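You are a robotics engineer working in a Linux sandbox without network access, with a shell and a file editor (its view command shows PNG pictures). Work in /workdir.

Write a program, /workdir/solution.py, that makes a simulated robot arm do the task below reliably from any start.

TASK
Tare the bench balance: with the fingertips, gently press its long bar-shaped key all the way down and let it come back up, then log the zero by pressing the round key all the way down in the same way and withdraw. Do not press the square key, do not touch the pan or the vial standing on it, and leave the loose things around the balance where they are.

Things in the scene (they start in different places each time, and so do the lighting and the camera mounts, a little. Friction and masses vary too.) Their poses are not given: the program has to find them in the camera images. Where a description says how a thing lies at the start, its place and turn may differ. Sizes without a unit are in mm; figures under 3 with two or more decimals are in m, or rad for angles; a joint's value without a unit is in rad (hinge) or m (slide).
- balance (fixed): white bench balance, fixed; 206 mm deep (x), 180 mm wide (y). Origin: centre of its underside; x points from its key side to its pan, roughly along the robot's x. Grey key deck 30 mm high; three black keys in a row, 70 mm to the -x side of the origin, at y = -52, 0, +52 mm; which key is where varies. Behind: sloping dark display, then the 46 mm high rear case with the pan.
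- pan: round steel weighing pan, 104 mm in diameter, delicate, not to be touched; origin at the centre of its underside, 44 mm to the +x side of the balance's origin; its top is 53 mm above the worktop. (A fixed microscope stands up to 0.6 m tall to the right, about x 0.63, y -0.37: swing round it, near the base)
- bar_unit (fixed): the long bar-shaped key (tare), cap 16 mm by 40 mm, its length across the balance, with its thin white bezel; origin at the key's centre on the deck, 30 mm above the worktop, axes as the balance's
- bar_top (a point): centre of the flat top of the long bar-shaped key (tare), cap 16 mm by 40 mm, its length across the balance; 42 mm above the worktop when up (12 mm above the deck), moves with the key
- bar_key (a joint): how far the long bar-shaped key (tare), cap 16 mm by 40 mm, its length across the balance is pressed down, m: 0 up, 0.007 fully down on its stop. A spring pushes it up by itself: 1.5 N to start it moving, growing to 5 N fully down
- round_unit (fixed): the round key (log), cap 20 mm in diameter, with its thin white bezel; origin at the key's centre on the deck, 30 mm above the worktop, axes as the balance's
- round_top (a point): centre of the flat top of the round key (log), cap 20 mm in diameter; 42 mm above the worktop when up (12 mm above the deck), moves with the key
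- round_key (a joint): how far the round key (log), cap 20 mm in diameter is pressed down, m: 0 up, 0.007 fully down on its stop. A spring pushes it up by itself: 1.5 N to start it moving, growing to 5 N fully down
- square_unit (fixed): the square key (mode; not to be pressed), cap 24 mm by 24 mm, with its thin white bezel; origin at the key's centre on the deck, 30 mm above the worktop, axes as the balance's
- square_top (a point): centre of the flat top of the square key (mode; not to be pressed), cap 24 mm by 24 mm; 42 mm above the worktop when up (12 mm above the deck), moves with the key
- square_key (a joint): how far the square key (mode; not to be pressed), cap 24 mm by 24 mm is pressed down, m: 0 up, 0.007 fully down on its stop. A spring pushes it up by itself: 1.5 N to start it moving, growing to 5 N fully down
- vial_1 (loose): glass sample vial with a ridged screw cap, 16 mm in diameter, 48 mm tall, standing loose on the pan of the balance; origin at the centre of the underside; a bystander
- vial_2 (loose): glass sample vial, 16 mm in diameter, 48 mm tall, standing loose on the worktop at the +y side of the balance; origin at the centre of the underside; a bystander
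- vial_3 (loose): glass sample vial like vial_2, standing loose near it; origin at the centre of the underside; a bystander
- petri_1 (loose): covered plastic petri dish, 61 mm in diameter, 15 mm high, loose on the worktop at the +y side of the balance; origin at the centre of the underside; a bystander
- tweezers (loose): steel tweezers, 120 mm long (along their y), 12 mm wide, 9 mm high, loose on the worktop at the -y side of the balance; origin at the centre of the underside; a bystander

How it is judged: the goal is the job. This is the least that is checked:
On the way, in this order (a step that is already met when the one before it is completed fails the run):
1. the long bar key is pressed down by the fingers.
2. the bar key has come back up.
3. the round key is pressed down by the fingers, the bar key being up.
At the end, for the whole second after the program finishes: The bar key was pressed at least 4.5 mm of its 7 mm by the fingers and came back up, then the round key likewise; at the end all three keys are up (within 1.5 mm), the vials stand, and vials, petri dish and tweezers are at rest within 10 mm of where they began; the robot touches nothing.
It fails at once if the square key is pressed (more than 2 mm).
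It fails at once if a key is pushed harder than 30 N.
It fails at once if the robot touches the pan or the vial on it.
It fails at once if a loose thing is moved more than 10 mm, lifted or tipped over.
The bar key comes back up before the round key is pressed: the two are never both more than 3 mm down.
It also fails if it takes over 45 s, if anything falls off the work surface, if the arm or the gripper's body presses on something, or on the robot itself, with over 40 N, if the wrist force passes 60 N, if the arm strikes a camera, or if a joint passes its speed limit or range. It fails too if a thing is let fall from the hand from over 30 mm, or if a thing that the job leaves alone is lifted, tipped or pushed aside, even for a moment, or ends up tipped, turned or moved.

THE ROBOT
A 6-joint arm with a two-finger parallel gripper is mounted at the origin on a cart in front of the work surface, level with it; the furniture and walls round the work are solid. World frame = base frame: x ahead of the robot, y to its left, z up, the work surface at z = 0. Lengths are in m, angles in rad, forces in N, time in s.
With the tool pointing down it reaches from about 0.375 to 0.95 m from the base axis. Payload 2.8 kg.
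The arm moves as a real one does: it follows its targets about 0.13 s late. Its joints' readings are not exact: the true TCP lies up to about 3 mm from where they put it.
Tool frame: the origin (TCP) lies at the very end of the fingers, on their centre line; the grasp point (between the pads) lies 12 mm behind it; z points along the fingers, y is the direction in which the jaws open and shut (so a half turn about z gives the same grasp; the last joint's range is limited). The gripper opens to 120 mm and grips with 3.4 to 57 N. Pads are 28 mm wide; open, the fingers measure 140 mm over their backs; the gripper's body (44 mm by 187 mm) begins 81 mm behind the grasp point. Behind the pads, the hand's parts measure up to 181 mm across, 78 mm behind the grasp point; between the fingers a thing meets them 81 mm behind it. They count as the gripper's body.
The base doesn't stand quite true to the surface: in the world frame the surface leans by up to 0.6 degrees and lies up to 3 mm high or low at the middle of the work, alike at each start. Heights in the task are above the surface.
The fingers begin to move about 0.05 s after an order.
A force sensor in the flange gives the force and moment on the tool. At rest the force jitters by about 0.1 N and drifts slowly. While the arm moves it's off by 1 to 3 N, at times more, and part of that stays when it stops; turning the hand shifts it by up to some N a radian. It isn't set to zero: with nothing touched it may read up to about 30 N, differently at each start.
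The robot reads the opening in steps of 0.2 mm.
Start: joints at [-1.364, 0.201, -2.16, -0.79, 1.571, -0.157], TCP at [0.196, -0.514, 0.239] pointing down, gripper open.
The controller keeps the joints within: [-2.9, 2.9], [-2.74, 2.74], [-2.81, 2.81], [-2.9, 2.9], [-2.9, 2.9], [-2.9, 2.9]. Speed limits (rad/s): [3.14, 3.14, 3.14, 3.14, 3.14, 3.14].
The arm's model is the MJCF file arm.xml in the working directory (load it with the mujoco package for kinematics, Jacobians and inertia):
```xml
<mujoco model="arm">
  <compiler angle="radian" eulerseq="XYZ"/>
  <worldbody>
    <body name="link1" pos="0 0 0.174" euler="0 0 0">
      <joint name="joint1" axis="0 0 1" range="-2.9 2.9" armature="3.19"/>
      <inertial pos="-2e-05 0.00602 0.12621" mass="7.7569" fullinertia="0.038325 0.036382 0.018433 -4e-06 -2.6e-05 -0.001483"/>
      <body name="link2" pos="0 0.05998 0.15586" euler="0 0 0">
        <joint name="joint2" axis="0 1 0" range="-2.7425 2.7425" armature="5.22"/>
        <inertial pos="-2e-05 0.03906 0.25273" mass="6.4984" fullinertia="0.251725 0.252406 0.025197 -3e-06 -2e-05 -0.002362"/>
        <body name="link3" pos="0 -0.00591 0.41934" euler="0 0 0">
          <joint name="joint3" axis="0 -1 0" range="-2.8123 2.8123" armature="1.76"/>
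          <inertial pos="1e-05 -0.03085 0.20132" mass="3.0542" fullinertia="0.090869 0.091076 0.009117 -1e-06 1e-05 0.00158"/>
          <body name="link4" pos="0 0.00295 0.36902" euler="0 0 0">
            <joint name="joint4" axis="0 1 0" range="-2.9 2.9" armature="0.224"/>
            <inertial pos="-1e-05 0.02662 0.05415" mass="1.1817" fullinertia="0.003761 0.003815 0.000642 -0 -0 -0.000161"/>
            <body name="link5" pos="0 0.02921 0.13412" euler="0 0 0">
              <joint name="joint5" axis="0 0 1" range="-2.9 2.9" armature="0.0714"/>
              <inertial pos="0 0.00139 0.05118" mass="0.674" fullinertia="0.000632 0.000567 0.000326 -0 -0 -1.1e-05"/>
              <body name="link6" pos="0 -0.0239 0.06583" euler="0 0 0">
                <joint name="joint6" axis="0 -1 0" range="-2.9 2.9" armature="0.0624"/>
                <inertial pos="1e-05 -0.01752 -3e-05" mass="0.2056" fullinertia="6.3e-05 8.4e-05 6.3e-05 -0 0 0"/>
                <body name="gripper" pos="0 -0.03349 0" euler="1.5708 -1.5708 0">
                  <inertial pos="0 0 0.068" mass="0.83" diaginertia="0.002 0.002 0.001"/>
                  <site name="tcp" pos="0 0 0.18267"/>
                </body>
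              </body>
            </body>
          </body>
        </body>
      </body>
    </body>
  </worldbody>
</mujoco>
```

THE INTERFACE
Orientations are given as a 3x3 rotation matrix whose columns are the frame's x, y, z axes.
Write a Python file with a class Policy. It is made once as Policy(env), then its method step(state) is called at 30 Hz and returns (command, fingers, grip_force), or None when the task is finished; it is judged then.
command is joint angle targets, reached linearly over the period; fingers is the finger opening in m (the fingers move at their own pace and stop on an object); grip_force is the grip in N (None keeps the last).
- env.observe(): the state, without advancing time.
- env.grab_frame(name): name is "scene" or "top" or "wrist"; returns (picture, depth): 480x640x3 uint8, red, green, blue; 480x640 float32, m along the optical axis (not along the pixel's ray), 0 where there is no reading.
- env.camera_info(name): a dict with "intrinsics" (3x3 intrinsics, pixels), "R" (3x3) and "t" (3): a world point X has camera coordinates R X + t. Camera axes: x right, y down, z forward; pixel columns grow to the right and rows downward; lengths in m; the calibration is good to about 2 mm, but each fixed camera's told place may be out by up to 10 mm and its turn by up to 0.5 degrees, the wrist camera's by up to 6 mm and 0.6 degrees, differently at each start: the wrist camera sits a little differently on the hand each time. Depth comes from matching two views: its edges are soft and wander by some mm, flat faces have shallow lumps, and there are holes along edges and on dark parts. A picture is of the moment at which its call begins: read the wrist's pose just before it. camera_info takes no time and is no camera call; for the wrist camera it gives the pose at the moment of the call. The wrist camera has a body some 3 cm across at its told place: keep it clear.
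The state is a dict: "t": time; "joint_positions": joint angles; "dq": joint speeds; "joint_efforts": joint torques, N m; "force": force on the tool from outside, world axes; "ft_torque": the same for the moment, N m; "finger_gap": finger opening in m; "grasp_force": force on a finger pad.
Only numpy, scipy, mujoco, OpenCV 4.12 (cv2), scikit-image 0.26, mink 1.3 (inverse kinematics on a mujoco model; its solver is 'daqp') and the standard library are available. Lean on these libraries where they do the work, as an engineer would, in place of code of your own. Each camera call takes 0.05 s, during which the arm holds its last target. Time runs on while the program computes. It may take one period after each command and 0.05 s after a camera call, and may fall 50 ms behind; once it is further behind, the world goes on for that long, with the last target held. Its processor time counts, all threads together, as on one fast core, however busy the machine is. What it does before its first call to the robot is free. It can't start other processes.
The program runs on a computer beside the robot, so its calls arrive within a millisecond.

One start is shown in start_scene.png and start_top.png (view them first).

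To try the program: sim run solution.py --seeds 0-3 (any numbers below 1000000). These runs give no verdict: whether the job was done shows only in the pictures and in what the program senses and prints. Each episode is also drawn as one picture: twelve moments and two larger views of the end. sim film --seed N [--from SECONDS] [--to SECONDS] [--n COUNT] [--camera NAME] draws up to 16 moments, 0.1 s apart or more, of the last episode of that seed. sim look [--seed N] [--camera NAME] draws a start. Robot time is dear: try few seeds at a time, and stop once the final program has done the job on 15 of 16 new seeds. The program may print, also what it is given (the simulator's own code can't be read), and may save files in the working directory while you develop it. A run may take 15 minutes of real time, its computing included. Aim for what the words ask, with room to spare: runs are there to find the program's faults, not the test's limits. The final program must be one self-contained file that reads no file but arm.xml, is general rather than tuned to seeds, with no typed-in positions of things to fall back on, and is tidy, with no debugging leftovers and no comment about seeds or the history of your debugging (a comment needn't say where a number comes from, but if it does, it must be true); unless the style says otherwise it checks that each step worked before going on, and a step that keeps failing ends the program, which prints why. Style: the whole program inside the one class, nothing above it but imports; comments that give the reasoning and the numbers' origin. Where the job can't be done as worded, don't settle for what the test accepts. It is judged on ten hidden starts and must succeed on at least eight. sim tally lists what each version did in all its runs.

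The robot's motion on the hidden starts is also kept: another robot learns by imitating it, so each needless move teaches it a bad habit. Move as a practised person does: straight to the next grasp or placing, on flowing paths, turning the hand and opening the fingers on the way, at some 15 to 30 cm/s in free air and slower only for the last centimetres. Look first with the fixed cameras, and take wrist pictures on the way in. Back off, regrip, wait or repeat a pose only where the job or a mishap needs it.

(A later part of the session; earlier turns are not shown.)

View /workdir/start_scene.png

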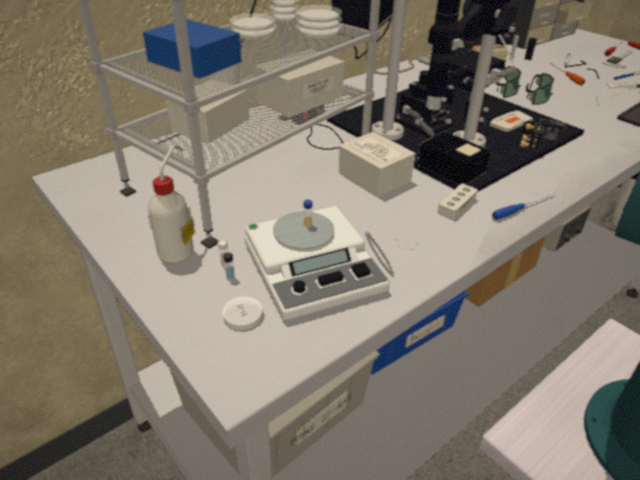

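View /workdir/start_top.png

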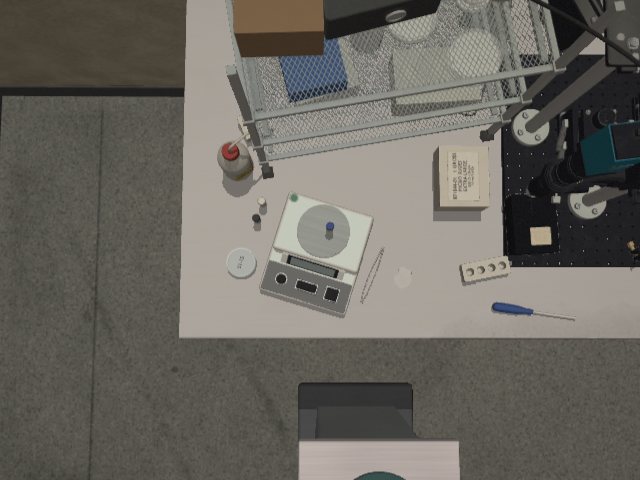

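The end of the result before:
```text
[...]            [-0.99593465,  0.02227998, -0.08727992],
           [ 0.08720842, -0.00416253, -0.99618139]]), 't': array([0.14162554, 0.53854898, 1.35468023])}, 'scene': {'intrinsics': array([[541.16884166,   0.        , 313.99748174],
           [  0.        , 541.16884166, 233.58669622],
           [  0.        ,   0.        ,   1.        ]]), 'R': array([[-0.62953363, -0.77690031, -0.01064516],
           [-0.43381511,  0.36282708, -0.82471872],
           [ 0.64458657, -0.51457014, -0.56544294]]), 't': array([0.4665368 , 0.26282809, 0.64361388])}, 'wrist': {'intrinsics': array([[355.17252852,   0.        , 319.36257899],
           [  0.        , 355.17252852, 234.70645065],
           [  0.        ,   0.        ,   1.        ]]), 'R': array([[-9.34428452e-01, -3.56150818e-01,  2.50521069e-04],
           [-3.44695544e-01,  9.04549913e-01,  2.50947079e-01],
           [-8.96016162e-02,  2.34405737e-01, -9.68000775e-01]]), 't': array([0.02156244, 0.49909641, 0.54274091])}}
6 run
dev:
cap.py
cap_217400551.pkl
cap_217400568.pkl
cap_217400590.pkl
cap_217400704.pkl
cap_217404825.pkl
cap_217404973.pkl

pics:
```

```bash
cd /workdir; cat > dev/v.py <<'E'
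import pickle,glob,numpy as np,cv2
def cloud(ci,d):
    K=ci['intrinsics'];v,u=np.mgrid[:480,:640]
    P=np.stack([(u-K[0,2])/K[0,0]*d,(v-K[1,2])/K[1,1]*d,d],-1)
    return (P-ci['t'])@ci['R']
rows=[];rows2=[]
for f in sorted(glob.glob('dev/cap_*.pkl')):
    D=pickle.load(open(f,'rb'))
    ci,im,d=D['top'];P=cloud(ci,d)
    h=cv2.applyColorMap(np.clip((P[...,2]+.02)/.1*255,0,255).astype('u1'),cv2.COLORMAP_JET);h[d==0]=0
    c=lambda a:cv2.resize(a[150:350,200:450],None,fx=2,fy=2,interpolation=cv2.INTER_CUBIC)
    ci2,im2,d2=D['scene']
    rows.append(np.hstack([c(im[...,::-1]),c(h),c(im2[...,::-1])]))
    for n in ['top','scene','wrist']:
        k=D[n][0];print(n,-k['R'].T@k['t'],end=' ')
    print()
cv2.imwrite('dev/a.png',np.vstack(rows[:3]));cv2.imwrite('dev/b.png',np.vstack(rows[3:]))
cv2.imwrite('dev/w.png',np.hstack([D['wrist'][1][...,::-1],D['scene'][1][...,::-1]]))
E
python dev/v.py
```

View /workdir/dev/a.png

View /workdir/dev/b.png

View /workdir/dev/w.png

```text
top [0.43247405 0.12870624 1.40355524] scene [-0.02192634  0.57101077  0.59061022] wrist [ 0.24081402 -0.57099994  0.40011883] 
top [0.44798254 0.14732336 1.37794622] scene [-0.01595871  0.56808764  0.58601101] wrist [ 0.2408097  -0.57099556  0.4001296 ] 
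top [0.4472856  0.1285289  1.39769532] scene [-0.01109255  0.58359045  0.59521239] wrist [ 0.24081128 -0.57099663  0.40012772] 
top [0.4428464  0.1381424  1.37026352] scene [0.00194793 0.58764082 0.5849296 ] wrist [ 0.24080809 -0.57099598  0.40012592] 
top [0.42141488 0.1352292  1.3961998 ] scene [-0.00714546  0.59827592  0.58565253] wrist [ 0.24081533 -0.57099972  0.40012143] 
top [0.44588005 0.13576817 1.36512678] scene [-0.00509931  0.59318828  0.61013161] wrist [ 0.24080529 -0.57099495  0.40012604]
```

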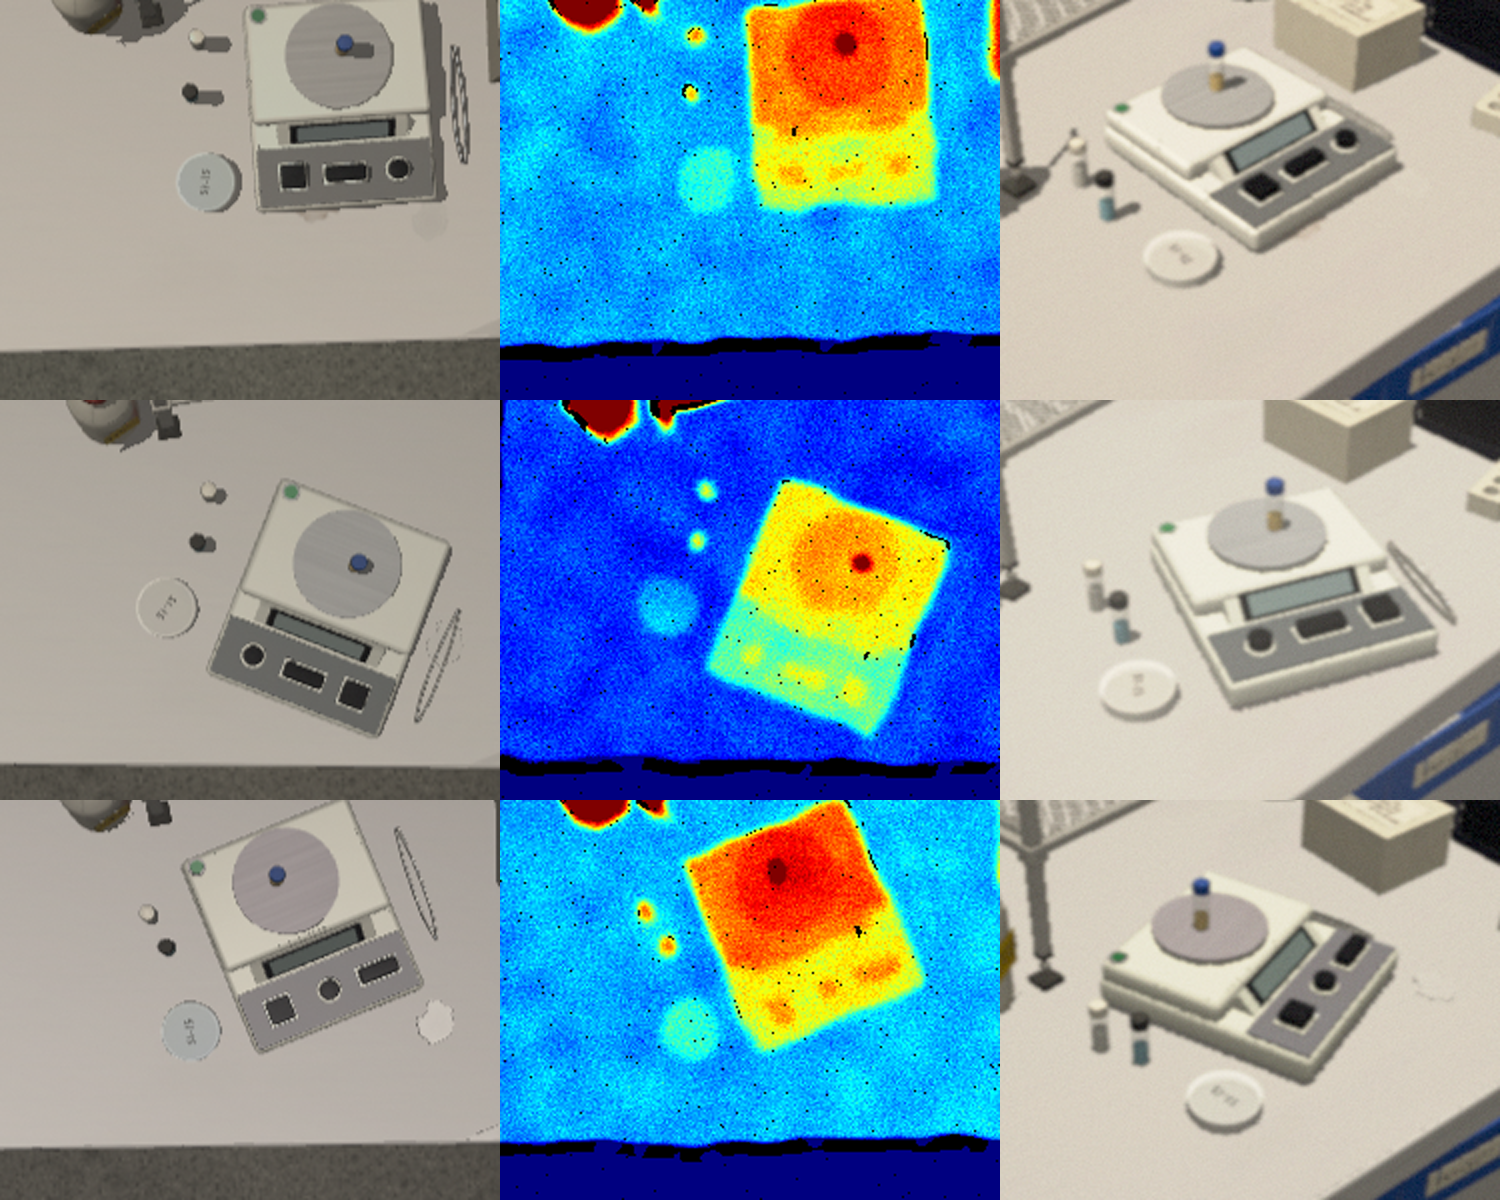

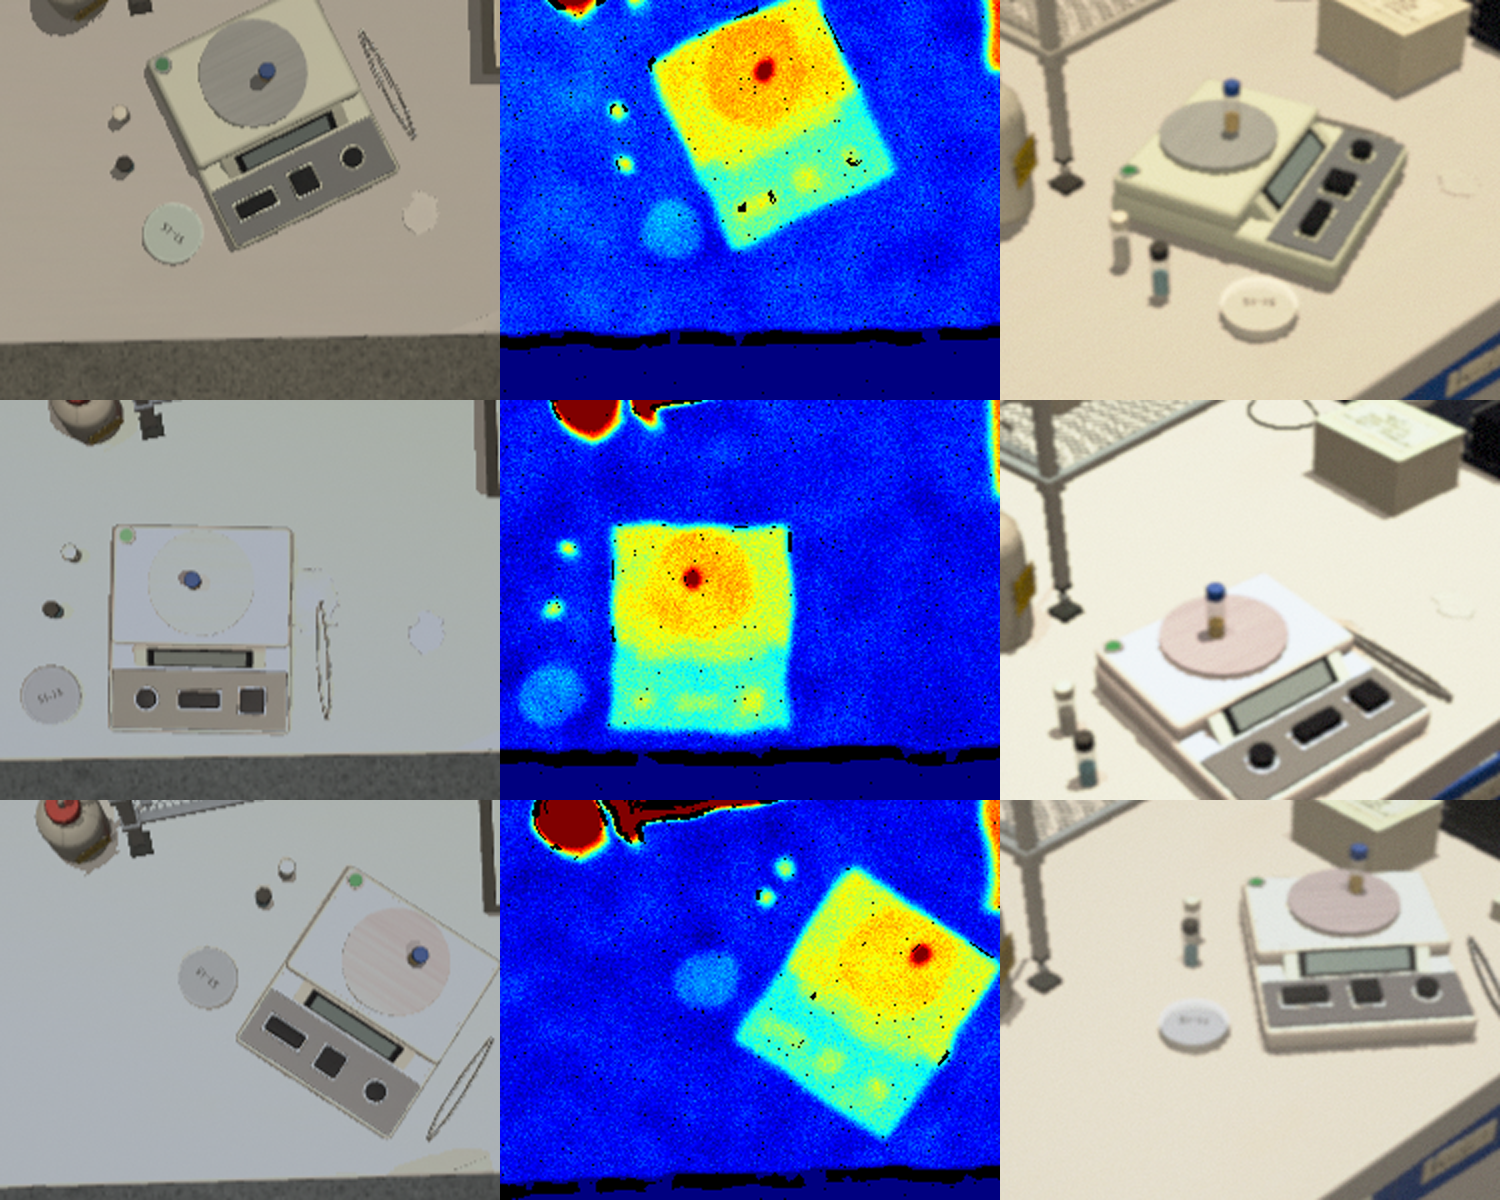

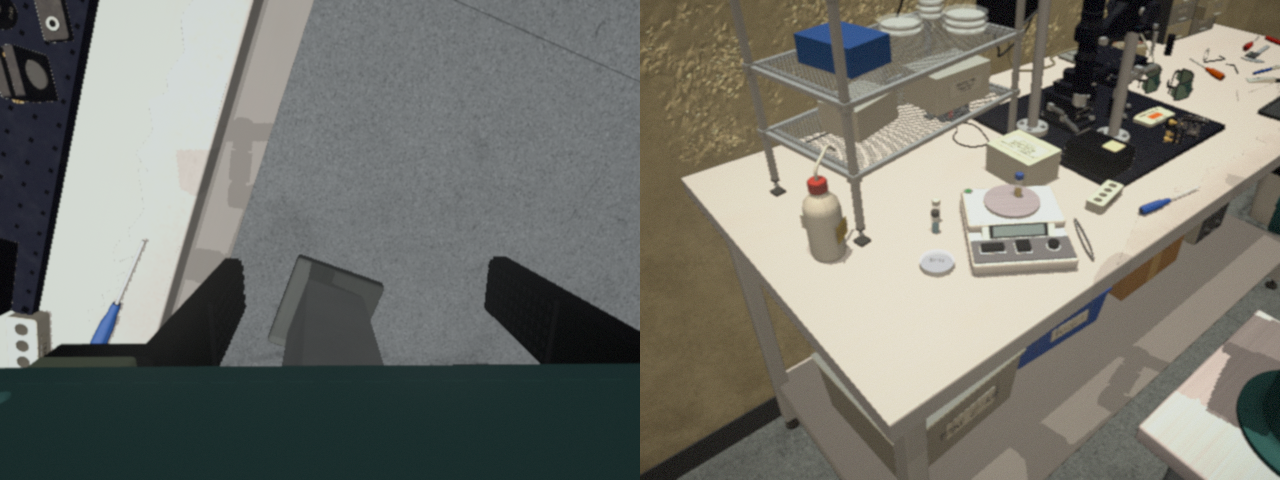

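```bash
cd /workdir; cat > dev/v2.py <<'E'
import pickle,glob,numpy as np,cv2,mujoco
np.set_printoptions(precision=4,suppress=True)
def cloud(ci,d):
    K=ci['intrinsics'];v,u=np.mgrid[:480,:640]
    P=np.stack([(u-K[0,2])/K[0,0]*d,(v-K[1,2])/K[1,1]*d,d],-1)
    return (P-ci['t'])@ci['R']
m=mujoco.MjModel.from_xml_path('arm.xml');dd=mujoco.MjData(m)
H=np.zeros((400,250));rows=[]
for f in sorted(glob.glob('dev/cap_*.pkl')):
    D=pickle.load(open(f,'rb'))
    for n in ['top','scene']:
        ci,im,d=D[n];P=cloud(ci,d)[d>0]
        i=((P[:,0])/.004).astype(int);j=((0.7-P[:,1])/.004).astype(int);ok=(i>=0)&(i<250)&(j>=0)&(j<400)
        np.maximum.at(H,(j[ok],249-i[ok]),P[ok,2])
    dd.qpos[:]=D['state']['joint_positions'];mujoco.mj_forward(m,dd)
    R=dd.site_xmat[0].reshape(3,3);p=dd.site_xpos[0]
    ci,im,d=D['wrist']
    Q=(cloud(ci,d)-p)@R
    h=cv2.applyColorMap(np.clip((Q[...,2]+.1)/.12*255,0,255).astype('u1'),cv2.COLORMAP_JET);h[d==0]=0
    g=((im/255.)**.6*255).astype('u1')[...,::-1]
    rows.append(np.hstack([g[230:390],h[230:390]]))
print(R,p,R.T@(-ci['R'].T@ci['t']-p),R.T@ci['R'].T)
cv2.imwrite('dev/w.png',np.vstack(rows))
h=cv2.applyColorMap(np.clip(H.T/.6*255,0,255).astype('u1'),cv2.COLORMAP_JET);h=cv2.resize(h,None,fx=3,fy=3,interpolation=0)
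for r in(.4,.5,.6,.7):cv2.circle(h,(int(.7/.004*3),750),int(r/.004*3),(255,255,255))
cv2.imwrite('dev/h.png',h)
E
python dev/v2.py
```

View /workdir/dev/w.png

View /workdir/dev/h.png

```text
[[ 0.3559 -0.9345 -0.001 ]
 [-0.9345 -0.3559  0.0049]
 [-0.0049 -0.0008 -1.    ]] [ 0.1955 -0.5128  0.2374] [ 0.0697 -0.0218 -0.163 ] [[ 0.0003 -0.9692 -0.2462]
 [ 1.      0.      0.0011]
 [-0.0011 -0.2462  0.9692]]
```

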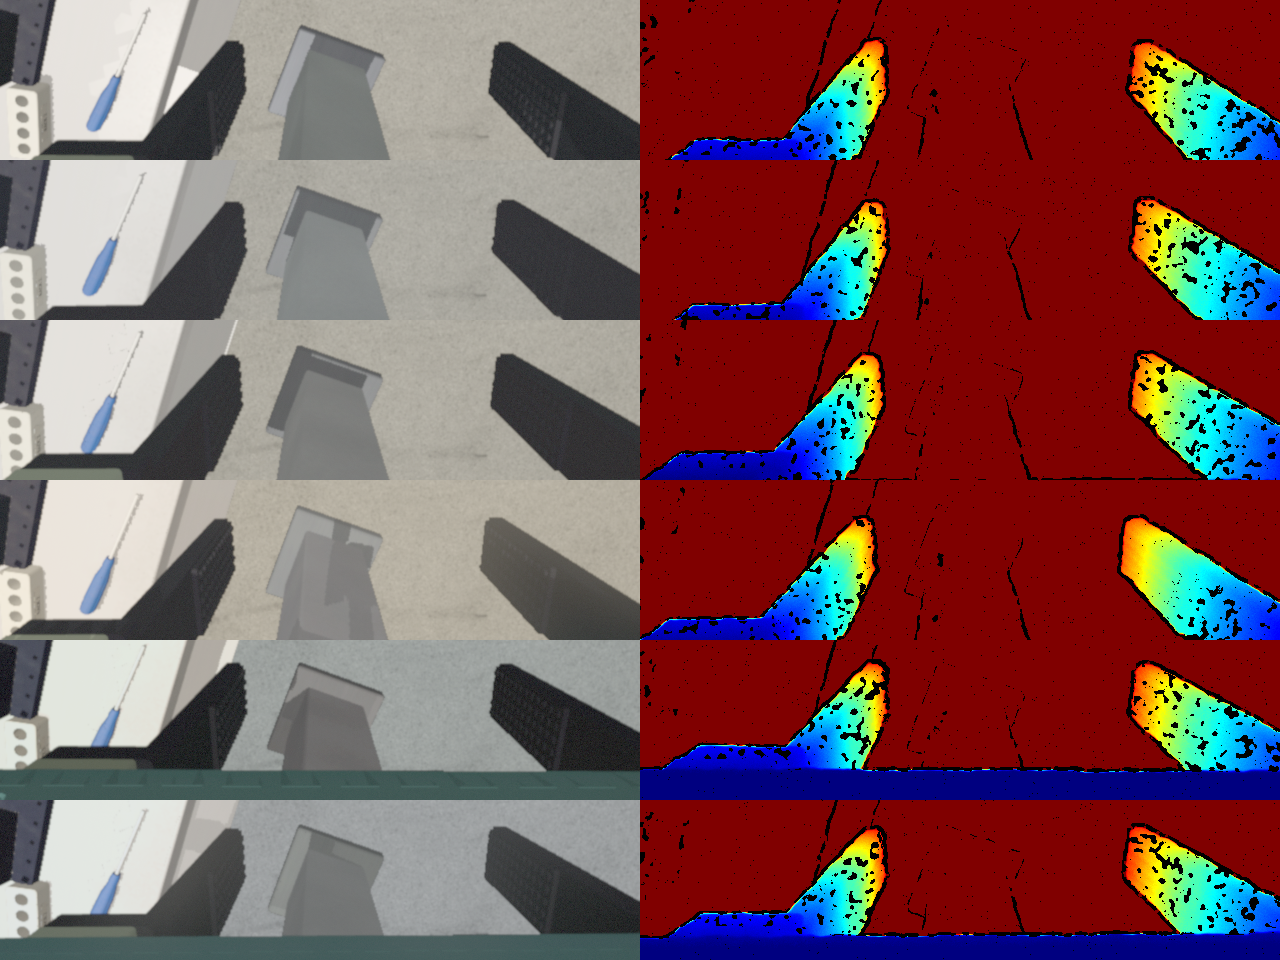

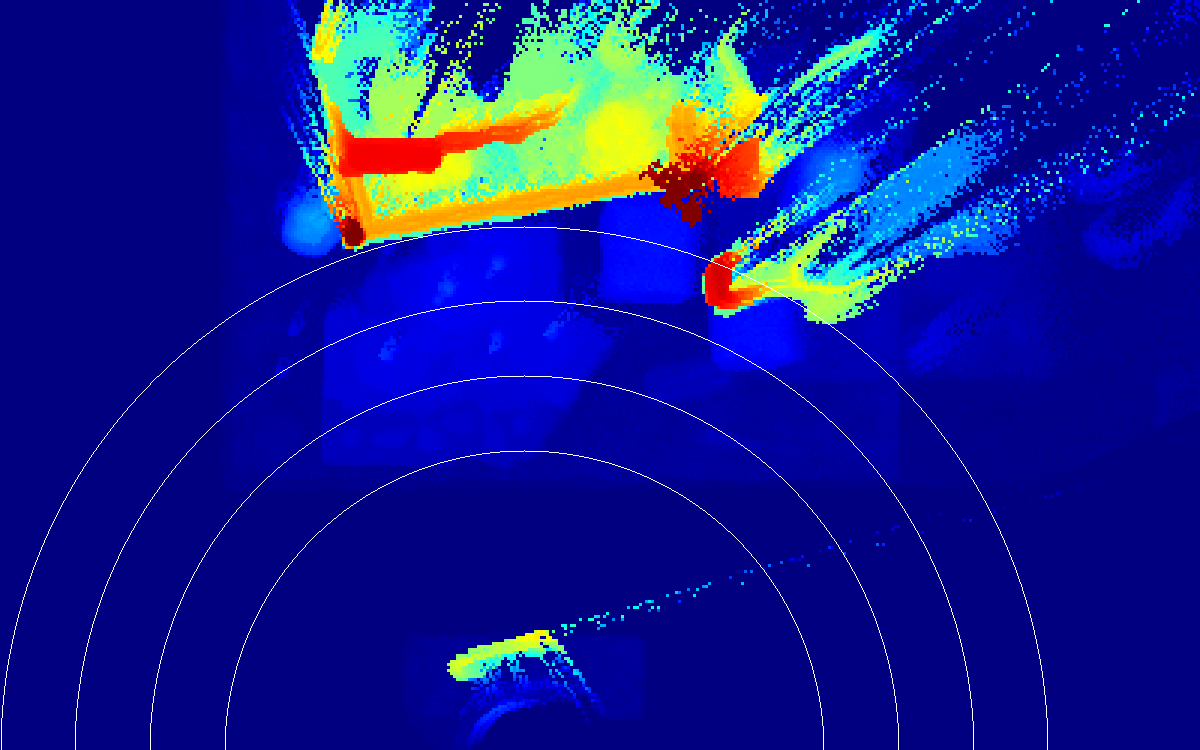

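```bash
cd /workdir; cat > dev/v3.py <<'E'
import pickle,glob,numpy as np,cv2,mujoco,itertools,time
np.set_printoptions(precision=4,suppress=True)
m=mujoco.MjModel.from_xml_path('arm.xml');dd=mujoco.MjData(m)
rows=[];r2=[]
for f in sorted(glob.glob('dev/cap_*.pkl')):
    D=pickle.load(open(f,'rb'))
    dd.qpos[:]=D['state']['joint_positions'];mujoco.mj_forward(m,dd)
    R=dd.site_xmat[0].reshape(3,3);p=dd.site_xpos[0]
    ci,im,d=D['wrist'];K=ci['intrinsics']
    row=[]
    for s in(-1,1):
        pts=np.array([[.014,s*.06,0],[-.014,s*.06,0],[.014,s*.07,0],[.014,s*.06,-.02],[.014,s*.07,-.02]])
        c=(pts@R.T+p)@ci['R'].T+ci['t'];uv=(c@K.T);uv=uv[:,:2]/uv[:,2:]
        u0,v0=(uv[0]-[35,25]).astype(int)
        g=cv2.resize(((im[v0:v0+90,u0:u0+70,::-1]/255.)**.6*255).astype('u1'),None,fx=4,fy=4,interpolation=cv2.INTER_CUBIC)
        for q in uv:cv2.circle(g,tuple(((q-[u0,v0]+.5)*4).astype(int)),2,(0,0,255),-1)
        row.append(g)
    rows.append(np.hstack(row))
    ci,im,d=D['top']
    g=cv2.cvtColor(im,cv2.COLOR_RGB2GRAY)
    r=g/np.maximum(cv2.medianBlur(g,25),1)
    r2.append(cv2.resize(np.clip(r*160,0,255).astype('u1')[190:350,220:450],None,fx=2.5,fy=2.5))
cv2.imwrite('dev/w.png',np.vstack([np.hstack(rows[:3]),np.hstack(rows[3:])]))
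cv2.imwrite('dev/a.png',np.vstack([np.hstack(r2[:3]),np.hstack(r2[3:])]))
E
python dev/v3.py
```

View /workdir/dev/w.png

View /workdir/dev/a.png

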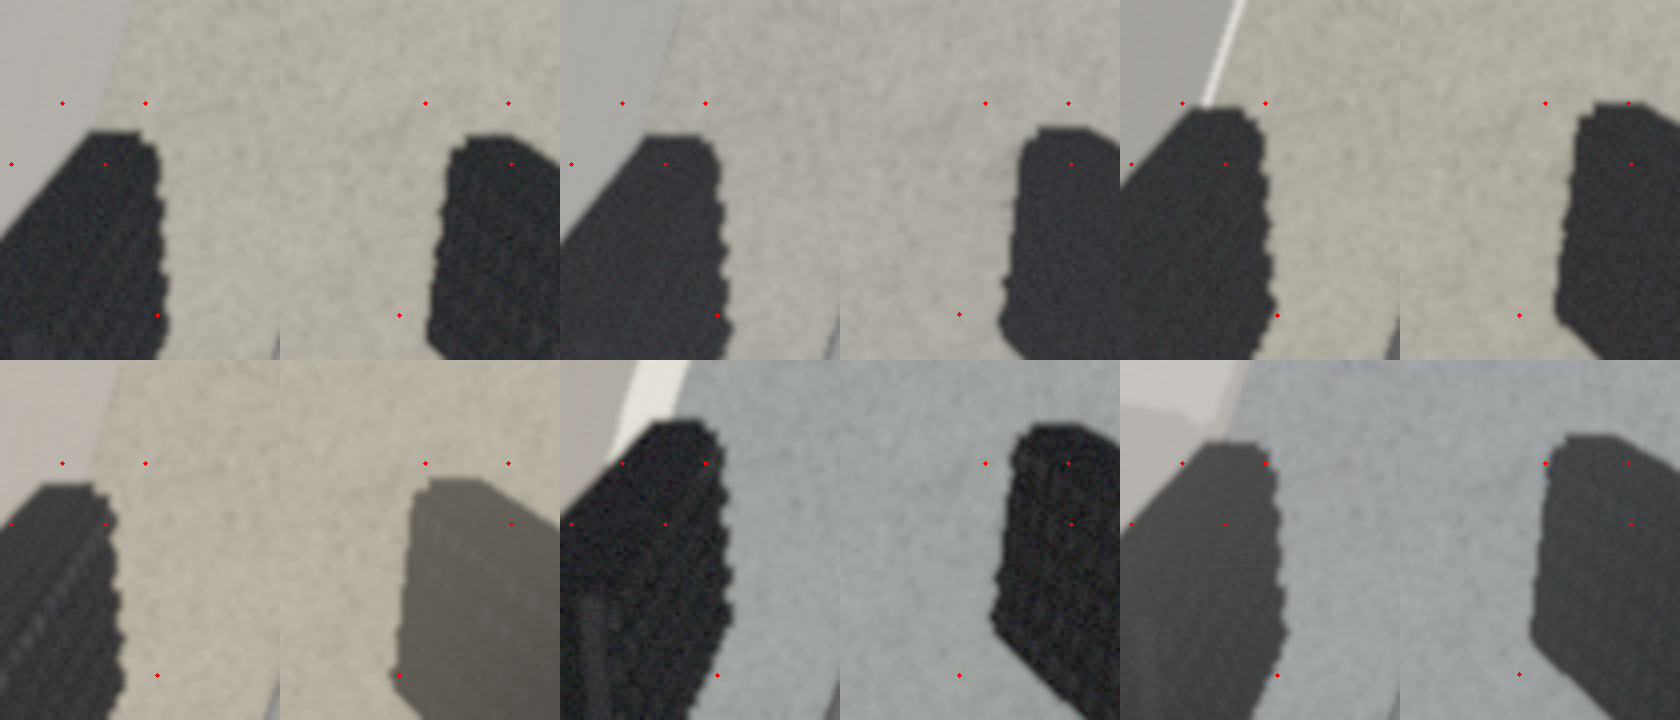

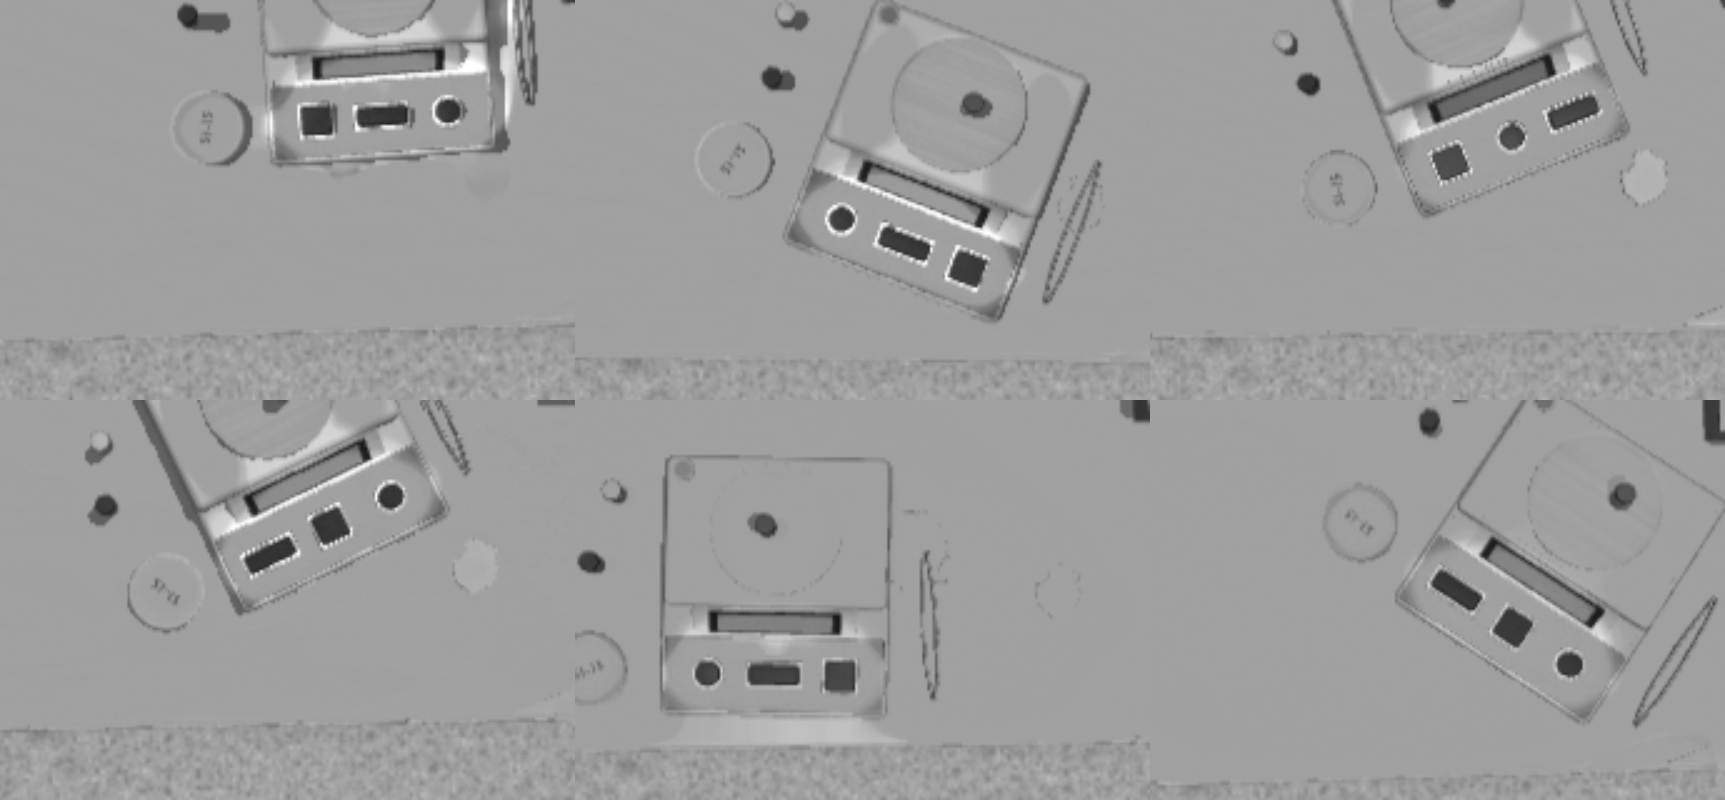

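```bash
cd /workdir; cat > solution.py <<'E'
import itertools

import cv2
import mink
import mujoco
import numpy as np
from scipy.interpolate import BPoly
from scipy.optimize import least_squares
from scipy.spatial.transform import Rotation


class Policy:
    class Failed(Exception):
        pass

    DT = 1 / 30
    UP = np.array([0.0, 0.0, 1.0])
    CAPS = {"bar": (0.016, 0.040, 640e-6), "round": (0.020, 0.020, 314e-6), "square": (0.024, 0.024, 576e-6)}
    PITCH = 0.052
    DECK = 0.030
    CAP_HEIGHT = 0.012
    TRAVEL = 0.007
    PAD_WIDTH = 0.028
    CRUISE = 0.28
    ACCEL = 0.6
    TOUCH_SPEED = 0.006
    HOVER = 0.008

    def __init__(self, env):
        self.env = env
        self.model = mujoco.MjModel.from_xml_path("arm.xml")
        self.measured = mink.Configuration(self.model)
        self.target = mink.Configuration(self.model)
        self.tcp_task = mink.FrameTask("tcp", "site", position_cost=1.0, orientation_cost=0.3)
        self.limits = [mink.ConfigurationLimit(self.model)]
        self.job = self.run()

    def step(self, state):
        self.state = state
        try:
            return next(self.job)
        except StopIteration:
            return None
        except self.Failed as why:
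            print(f"Stopped: {why}")
            return None

    def tcp_pose(self, joints):
        self.measured.update(joints)
        pose = self.measured.get_transform_frame_to_world("tcp", "site")
        return pose.translation(), pose.rotation().as_matrix()

    def command(self, position, yaw):
        self.position, self.yaw = position, yaw
        down = mink.SO3.from_z_radians(yaw) @ mink.SO3.from_x_radians(np.pi)
        self.tcp_task.set_target(mink.SE3.from_rotation_and_translation(down, position))
        for _ in range(3):
            speeds = mink.solve_ik(self.target, [self.tcp_task], self.DT, "daqp", damping=1e-8, limits=self.limits)
            self.target.integrate_inplace(speeds, self.DT)
        return self.target.q.copy(), 0.0, 20.0

    @staticmethod
    def rays(camera, pixels):
        K = camera["intrinsics"]
        xy = (pixels - K[:2, 2]) / K[[0, 1], [0, 1]]
        return np.column_stack([xy, np.ones(len(xy))]) @ camera["R"]

    @staticmethod
    def project(camera, points):
        seen = (points @ camera["R"].T + camera["t"]) @ camera["intrinsics"].T
        return seen[:, :2] / seen[:, 2:]

    def calibrate(self):
        state = self.env.observe()
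        camera = self.env.camera_info("wrist")
        grey = cv2.cvtColor(self.env.grab_frame("wrist")[0], cv2.COLOR_RGB2GRAY)
        tcp, axes = self.tcp_pose(state["joint_positions"])
        half_gap = state["finger_gap"] / 2
        corners = np.array([[self.PAD_WIDTH / 2, side * half_gap, 0] for side in (-1, 1)])
        middles = corners * [0, 1, 1]
        def predict(shift):
            return np.column_stack([self.project(camera, tcp + (middles - shift) @ axes.T)[:, 0],
                                    self.project(camera, tcp + (corners - shift) @ axes.T)[:, 1]])
        seen = []
        for side, (u, v) in zip((-1, 1), predict(np.zeros(3)).astype(int)):
            window = grey[v - 25:v + 50, u - 30:u + 30]
            _, dark = cv2.threshold(np.uint8(46 * np.log1p(window.astype(float))), 0, 1, cv2.THRESH_BINARY_INV | cv2.THRESH_OTSU)
            _, labels, stats, _ = cv2.connectedComponentsWithStats(dark)
            finger = labels == 1 + np.argmax(stats[1:, cv2.CC_STAT_AREA])
            top = np.argmax(finger.sum(axis=1) >= 5)
            columns = np.flatnonzero(finger[top + 15:top + 40].mean(axis=0) > 0.5)
            edge = columns[-1] + 0.5 if side < 0 else columns[0] - 0.5
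            seen.append([u - 30 + edge, v - 25 + top - 0.5])
        fit = least_squares(lambda shift: (predict(shift) - seen).ravel(), np.zeros(3), x_scale=1e-3)
        self.camera_shift = fit.x
        print("shift", fit.x * 1e3, fit.fun)

    def find_keys(self, camera, picture, deck, near):
        grey = cv2.cvtColor(picture, cv2.COLOR_RGB2GRAY)
        eye = -camera["R"].T @ camera["t"]
        level = deck + self.CAP_HEIGHT / 2
        window = int(0.05 * camera["intrinsics"][0, 0] / (eye[2] - level)) | 1
        dark = grey < 0.62 * cv2.medianBlur(grey, window)
        blobs = []
        for outline in cv2.findContours(dark.astype(np.uint8), cv2.RETR_LIST, cv2.CHAIN_APPROX_NONE)[0]:
            if len(outline) < window / 1.5:
                continue
            rays = self.rays(camera, outline[:, 0])
            flat = (eye + rays * (level - eye[2]) / rays[:, 2:])[:, :2]
            m = cv2.moments(np.float32(flat * 1e3))
            if 150 < m["m00"] < 1300:
                blobs.append((np.array([m["m10"], m["m01"]]) / m["m00"] / 1e3, flat, m["m00"] / 1e6))
        best = None
        for a, b in itertools.combinations(blobs, 2):
            right, left = sorted((a, b), key=lambda blob: blob[0][1])
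            span = np.linalg.norm(left[0] - right[0])
            if abs(span - 2 * self.PITCH) > 0.010:
                continue
            across = (left[0] - right[0]) / span
            along = np.array([across[1], -across[0]])
            for middle in blobs:
                if np.linalg.norm(middle[0] - (left[0] + right[0]) / 2) > 0.004:
                    continue
                row = (right, middle, left)
                sizes = np.array([[np.ptp(o @ along), np.ptp(o @ across), area ** 0.5] for _, o, area in row])
                for order in itertools.permutations(self.CAPS):
                    caps = np.array([[d, w, area ** 0.5] for d, w, area in map(self.CAPS.get, order)])
                    misfit = np.sqrt(np.mean((sizes - caps - np.mean(sizes - caps, axis=0)) ** 2))
                    if best is None or misfit < best[0]:
                        best = (misfit, order, np.mean([r[0] for r in row], axis=0), across, span, sizes)
        if best is None:
            return None
        print("keys", best)
        _, order, centre, across = best[:4]
        keys = {n: np.append(centre + (i - 1) * self.PITCH * across, deck + self.CAP_HEIGHT) for i, n in enumerate(order)}
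        return keys, np.arctan2(-across[0], across[1])

    def deck_height(self, camera, depth, keys, yaw):
        centre = np.mean(list(keys.values()), axis=0) - self.CAP_HEIGHT * self.UP
        grid = np.array([[x, y, 0] for x in (-0.021, 0.021) for y in np.linspace(-0.075, 0.075, 60)])
        pixels = self.project(camera, centre + Rotation.from_euler("z", yaw).apply(grid)).round().astype(int)
        pixels = np.clip(pixels, 0, [639, 479])
        ranges = depth[pixels[:, 1], pixels[:, 0]]
        z = (-camera["R"].T @ camera["t"])[2] + self.rays(camera, pixels)[:, 2] * ranges
        return np.median(z[ranges > 0])

    def wrist_look(self):
        state = self.env.observe()
        camera = dict(self.env.camera_info("wrist"))
        picture, depth = self.env.grab_frame("wrist")
        _, axes = self.tcp_pose(state["joint_positions"])
        camera["t"] = camera["t"] - camera["R"] @ axes @ self.camera_shift
        deck = self.deck_height(camera, depth, self.keys, self.key_yaw)
        print("deck", deck)
        found = self.find_keys(camera, picture, deck, None)
        if found:
            self.keys, self.key_yaw = found

    def glide(self, points, yaw, v0, v1, looks=()):
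        curve = BPoly(np.array(points)[:, None], [0, 1])(np.linspace(0, 1, 200))
        arc = np.append(0, np.cumsum(np.linalg.norm(np.diff(curve, axis=0), axis=1)))
        speed = np.minimum(self.CRUISE, np.sqrt(np.minimum(v0 ** 2 + 2 * self.ACCEL * arc, v1 ** 2 + 2 * self.ACCEL * (arc[-1] - arc))))
        times = np.append(0, np.cumsum(2 * np.diff(arc) / (speed[1:] + speed[:-1])))
        t0, yaw0 = self.state["t"], self.yaw
        looks = list(looks)
        t = 0
        while t < times[-1]:
            if looks and self.position[2] - points[-1][2] < looks[0]:
                looks.pop(0)
                self.wrist_look()
            t = self.env.observe()["t"] - t0 + self.DT
            s = np.clip(t / (0.8 * times[-1]), 0, 1)
            yield self.command(np.array([np.interp(t, times, c) for c in curve.T]), yaw0 + (yaw - yaw0) * s * s * (3 - 2 * s))

    def press(self, name):
        top = self.keys[name]
        for _ in range(10):
            yield self.command(self.position, self.yaw)
        rest = self.state["force"][2]
        while self.state["force"][2] - rest < 10 and self.position[2] > top[2] - 0.016:
            yield self.command(self.position - self.UP * self.TOUCH_SPEED * self.DT, self.yaw)
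        for _ in range(10):
            yield self.command(self.position, self.yaw)
        while self.position[2] < top[2] + self.HOVER:
            yield self.command(self.position + self.UP * 0.03 * self.DT, self.yaw)

    def run(self):
        self.calibrate()
        camera = self.env.camera_info("top")
        picture, depth = self.env.grab_frame("top")
        self.keys, self.key_yaw = self.find_keys(camera, picture, self.DECK, None)
        self.target.update(self.state["joint_positions"])
        start, axes = self.tcp_pose(self.state["joint_positions"])
        self.position, self.yaw = start, np.arctan2(axes[1, 0], axes[0, 0])
        hover = self.keys["bar"] + 0.025 * self.UP
        yield from self.glide([start, np.array([0.44, -0.15, start[2]]), [*hover[:2], start[2]], hover], self.key_yaw, 0, 0, (0.14, 0.11, 0.08, 0.05))
        for name in ("bar", "round"):
            hover = self.keys[name] + self.HOVER * self.UP
            yield from self.glide([self.position, self.position + 0.02 * self.UP, hover + 0.02 * self.UP, hover], self.key_yaw, 0, 0)
            yield from self.press(name)
        yield from self.glide([self.position, self.position + 0.12 * self.UP], self.yaw, 0, 0)
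        for _ in range(10):
            yield self.command(self.position, self.yaw)
        self.wrist_look()
E
cat > dev/wrap.txt <<'E'

import pickle, time, os
_P = Policy
class _Env:
    def __init__(s, env, log): s.env=env; s.log=log
    def observe(s): return s.env.observe()
    def camera_info(s,n): return s.env.camera_info(n)
    def grab_frame(s,n):
        st=s.env.observe(); ci=s.env.camera_info(n); r=s.env.grab_frame(n)
        s.log['frames'].append((n,st,ci,r[0],r[1])); return r
class Policy(_P):
    def __init__(s, env):
        s.log={'frames':[],'steps':[]}
        super().__init__(_Env(env,s.log))
    def step(s, state):
        r=super().step(state)
        s.log['steps'].append((state,r,np.array(getattr(s,'position',np.zeros(3)))))
        if r is None:
            s.log['keys']=getattr(s,'keys',None); s.log['shift']=getattr(s,'camera_shift',None)
            f='/workdir/dev/log/%d_%d.pkl'%(time.time(),abs(s.log['steps'][0][0]['force'][0])*1000)
            pickle.dump(s.log,open(f,'wb')); print(f)
        return r
E
mkdir -p dev/log
cat > dev/off.py <<'E'
import sys,pickle,glob,numpy as np,time
sys.path.insert(0,'.');from solution import Policy
np.set_printoptions(precision=4,suppress=True,linewidth=200)
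class E:
    def __init__(s,D):s.D=D
    def observe(s):return s.D['state']
    def camera_info(s,n):return s.D[n][0]
    def grab_frame(s,n):return s.D[n][1:]
for f in sorted(glob.glob('dev/cap_*.pkl')):
    D=pickle.load(open(f,'rb'));p=Policy(E(D));t=time.time();r=p.step(D['state']);print(time.time()-t,p.keys,p.key_yaw)
E
python dev/off.py
```

```text
shift [ 2.6855 -1.62    3.2333] [ 0.      0.5097 -0.     -0.5101]
keys (np.float64(0.00189845380608405), ('round', 'bar', 'square'), array([0.5276, 0.0367]), array([-0.0405,  0.9992]), np.float64(0.10365970470458641), array([[0.0163, 0.0164, 0.0147],
       [0.0144, 0.0384, 0.0217],
       [0.0219, 0.0278, 0.0215]]))
0.027227163314819336 {'round': array([ 0.5297, -0.0152,  0.042 ]), 'bar': array([0.5276, 0.0367, 0.042 ]), 'square': array([0.5255, 0.0887, 0.042 ])} 0.04055910756731661
shift [ 1.7476 -2.5418  5.1441] [-0.0001 -0.9896  0.0001  0.9904]
keys (np.float64(0.0008868657454685118), ('square', 'bar', 'round'), array([0.4459, 0.0918]), array([0.3667, 0.9304]), np.float64(0.10440620694891213), array([[0.0226, 0.0236, 0.0212],
       [0.0155, 0.0387, 0.0215],
       [0.0165, 0.0176, 0.0143]]))
0.022355318069458008 {'square': array([0.4268, 0.0434, 0.042 ]), 'bar': array([0.4459, 0.0918, 0.042 ]), 'round': array([0.4649, 0.1402, 0.042 ])} -0.3754278591625735
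shift [-1.8799 -1.068   6.3076] [-0.     -0.4923  0.      0.4927]
keys (np.float64(0.0004090843745993041), ('bar', 'round', 'square'), array([0.5055, 0.0489]), array([-0.37 ,  0.929]), np.float64(0.10455532785505876), array([[0.0149, 0.0389, 0.0221],
       [0.0182, 0.0187, 0.015 ],
       [0.022 , 0.0239, 0.0213]]))
0.019977569580078125 {'bar': array([0.5247, 0.0006, 0.042 ]), 'round': array([0.5055, 0.0489, 0.042 ]), 'square': array([0.4862, 0.0972, 0.042 ])} 0.3790028182600904
shift [0.8415 3.3872 4.1907] [-0.     -0.491   0.      0.4914]
keys (np.float64(0.0006150379363182844), ('round', 'square', 'bar'), array([0.4981, 0.0788]), array([-0.4207,  0.9072]), np.float64(0.10371572722427522), array([[0.0165, 0.0182, 0.0148],
       [0.0225, 0.0226, 0.0212],
       [0.014 , 0.0389, 0.0212]]))
0.025942325592041016 {'round': array([0.52  , 0.0316, 0.042 ]), 'square': array([0.4981, 0.0788, 0.042 ]), 'bar': array([0.4762, 0.126 , 0.042 ])} 0.43417318291949153
shift [-5.8355 -2.2505  1.7906] [ 0.      0.5029 -0.     -0.5033]
keys (np.float64(0.0007756810011867807), ('square', 'bar', 'round'), array([0.4086, 0.1805]), array([0.0451, 0.999 ]), np.float64(0.10351168083725064), array([[0.0218, 0.022 , 0.0208],
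       [0.0144, 0.0393, 0.0227],
       [0.0158, 0.0178, 0.0152]]))
0.022229909896850586 {'square': array([0.4063, 0.1286, 0.042 ]), 'bar': array([0.4086, 0.1805, 0.042 ]), 'round': array([0.411 , 0.2324, 0.042 ])} -0.04512849899920488
shift [-2.6652 -1.0215 -1.0554] [-0.     -0.995   0.      0.9958]
keys (np.float64(0.0006223102677376843), ('round', 'square', 'bar'), array([0.4566, 0.0493]), array([0.5763, 0.8172]), np.float64(0.10342025081725272), array([[0.0165, 0.0186, 0.015 ],
       [0.0224, 0.0233, 0.0214],
       [0.0144, 0.0384, 0.0218]]))
0.02047443389892578 {'round': array([0.4266, 0.0068, 0.042 ]), 'square': array([0.4566, 0.0493, 0.042 ]), 'bar': array([0.4865, 0.0918, 0.042 ])} -0.6142209234308905
```

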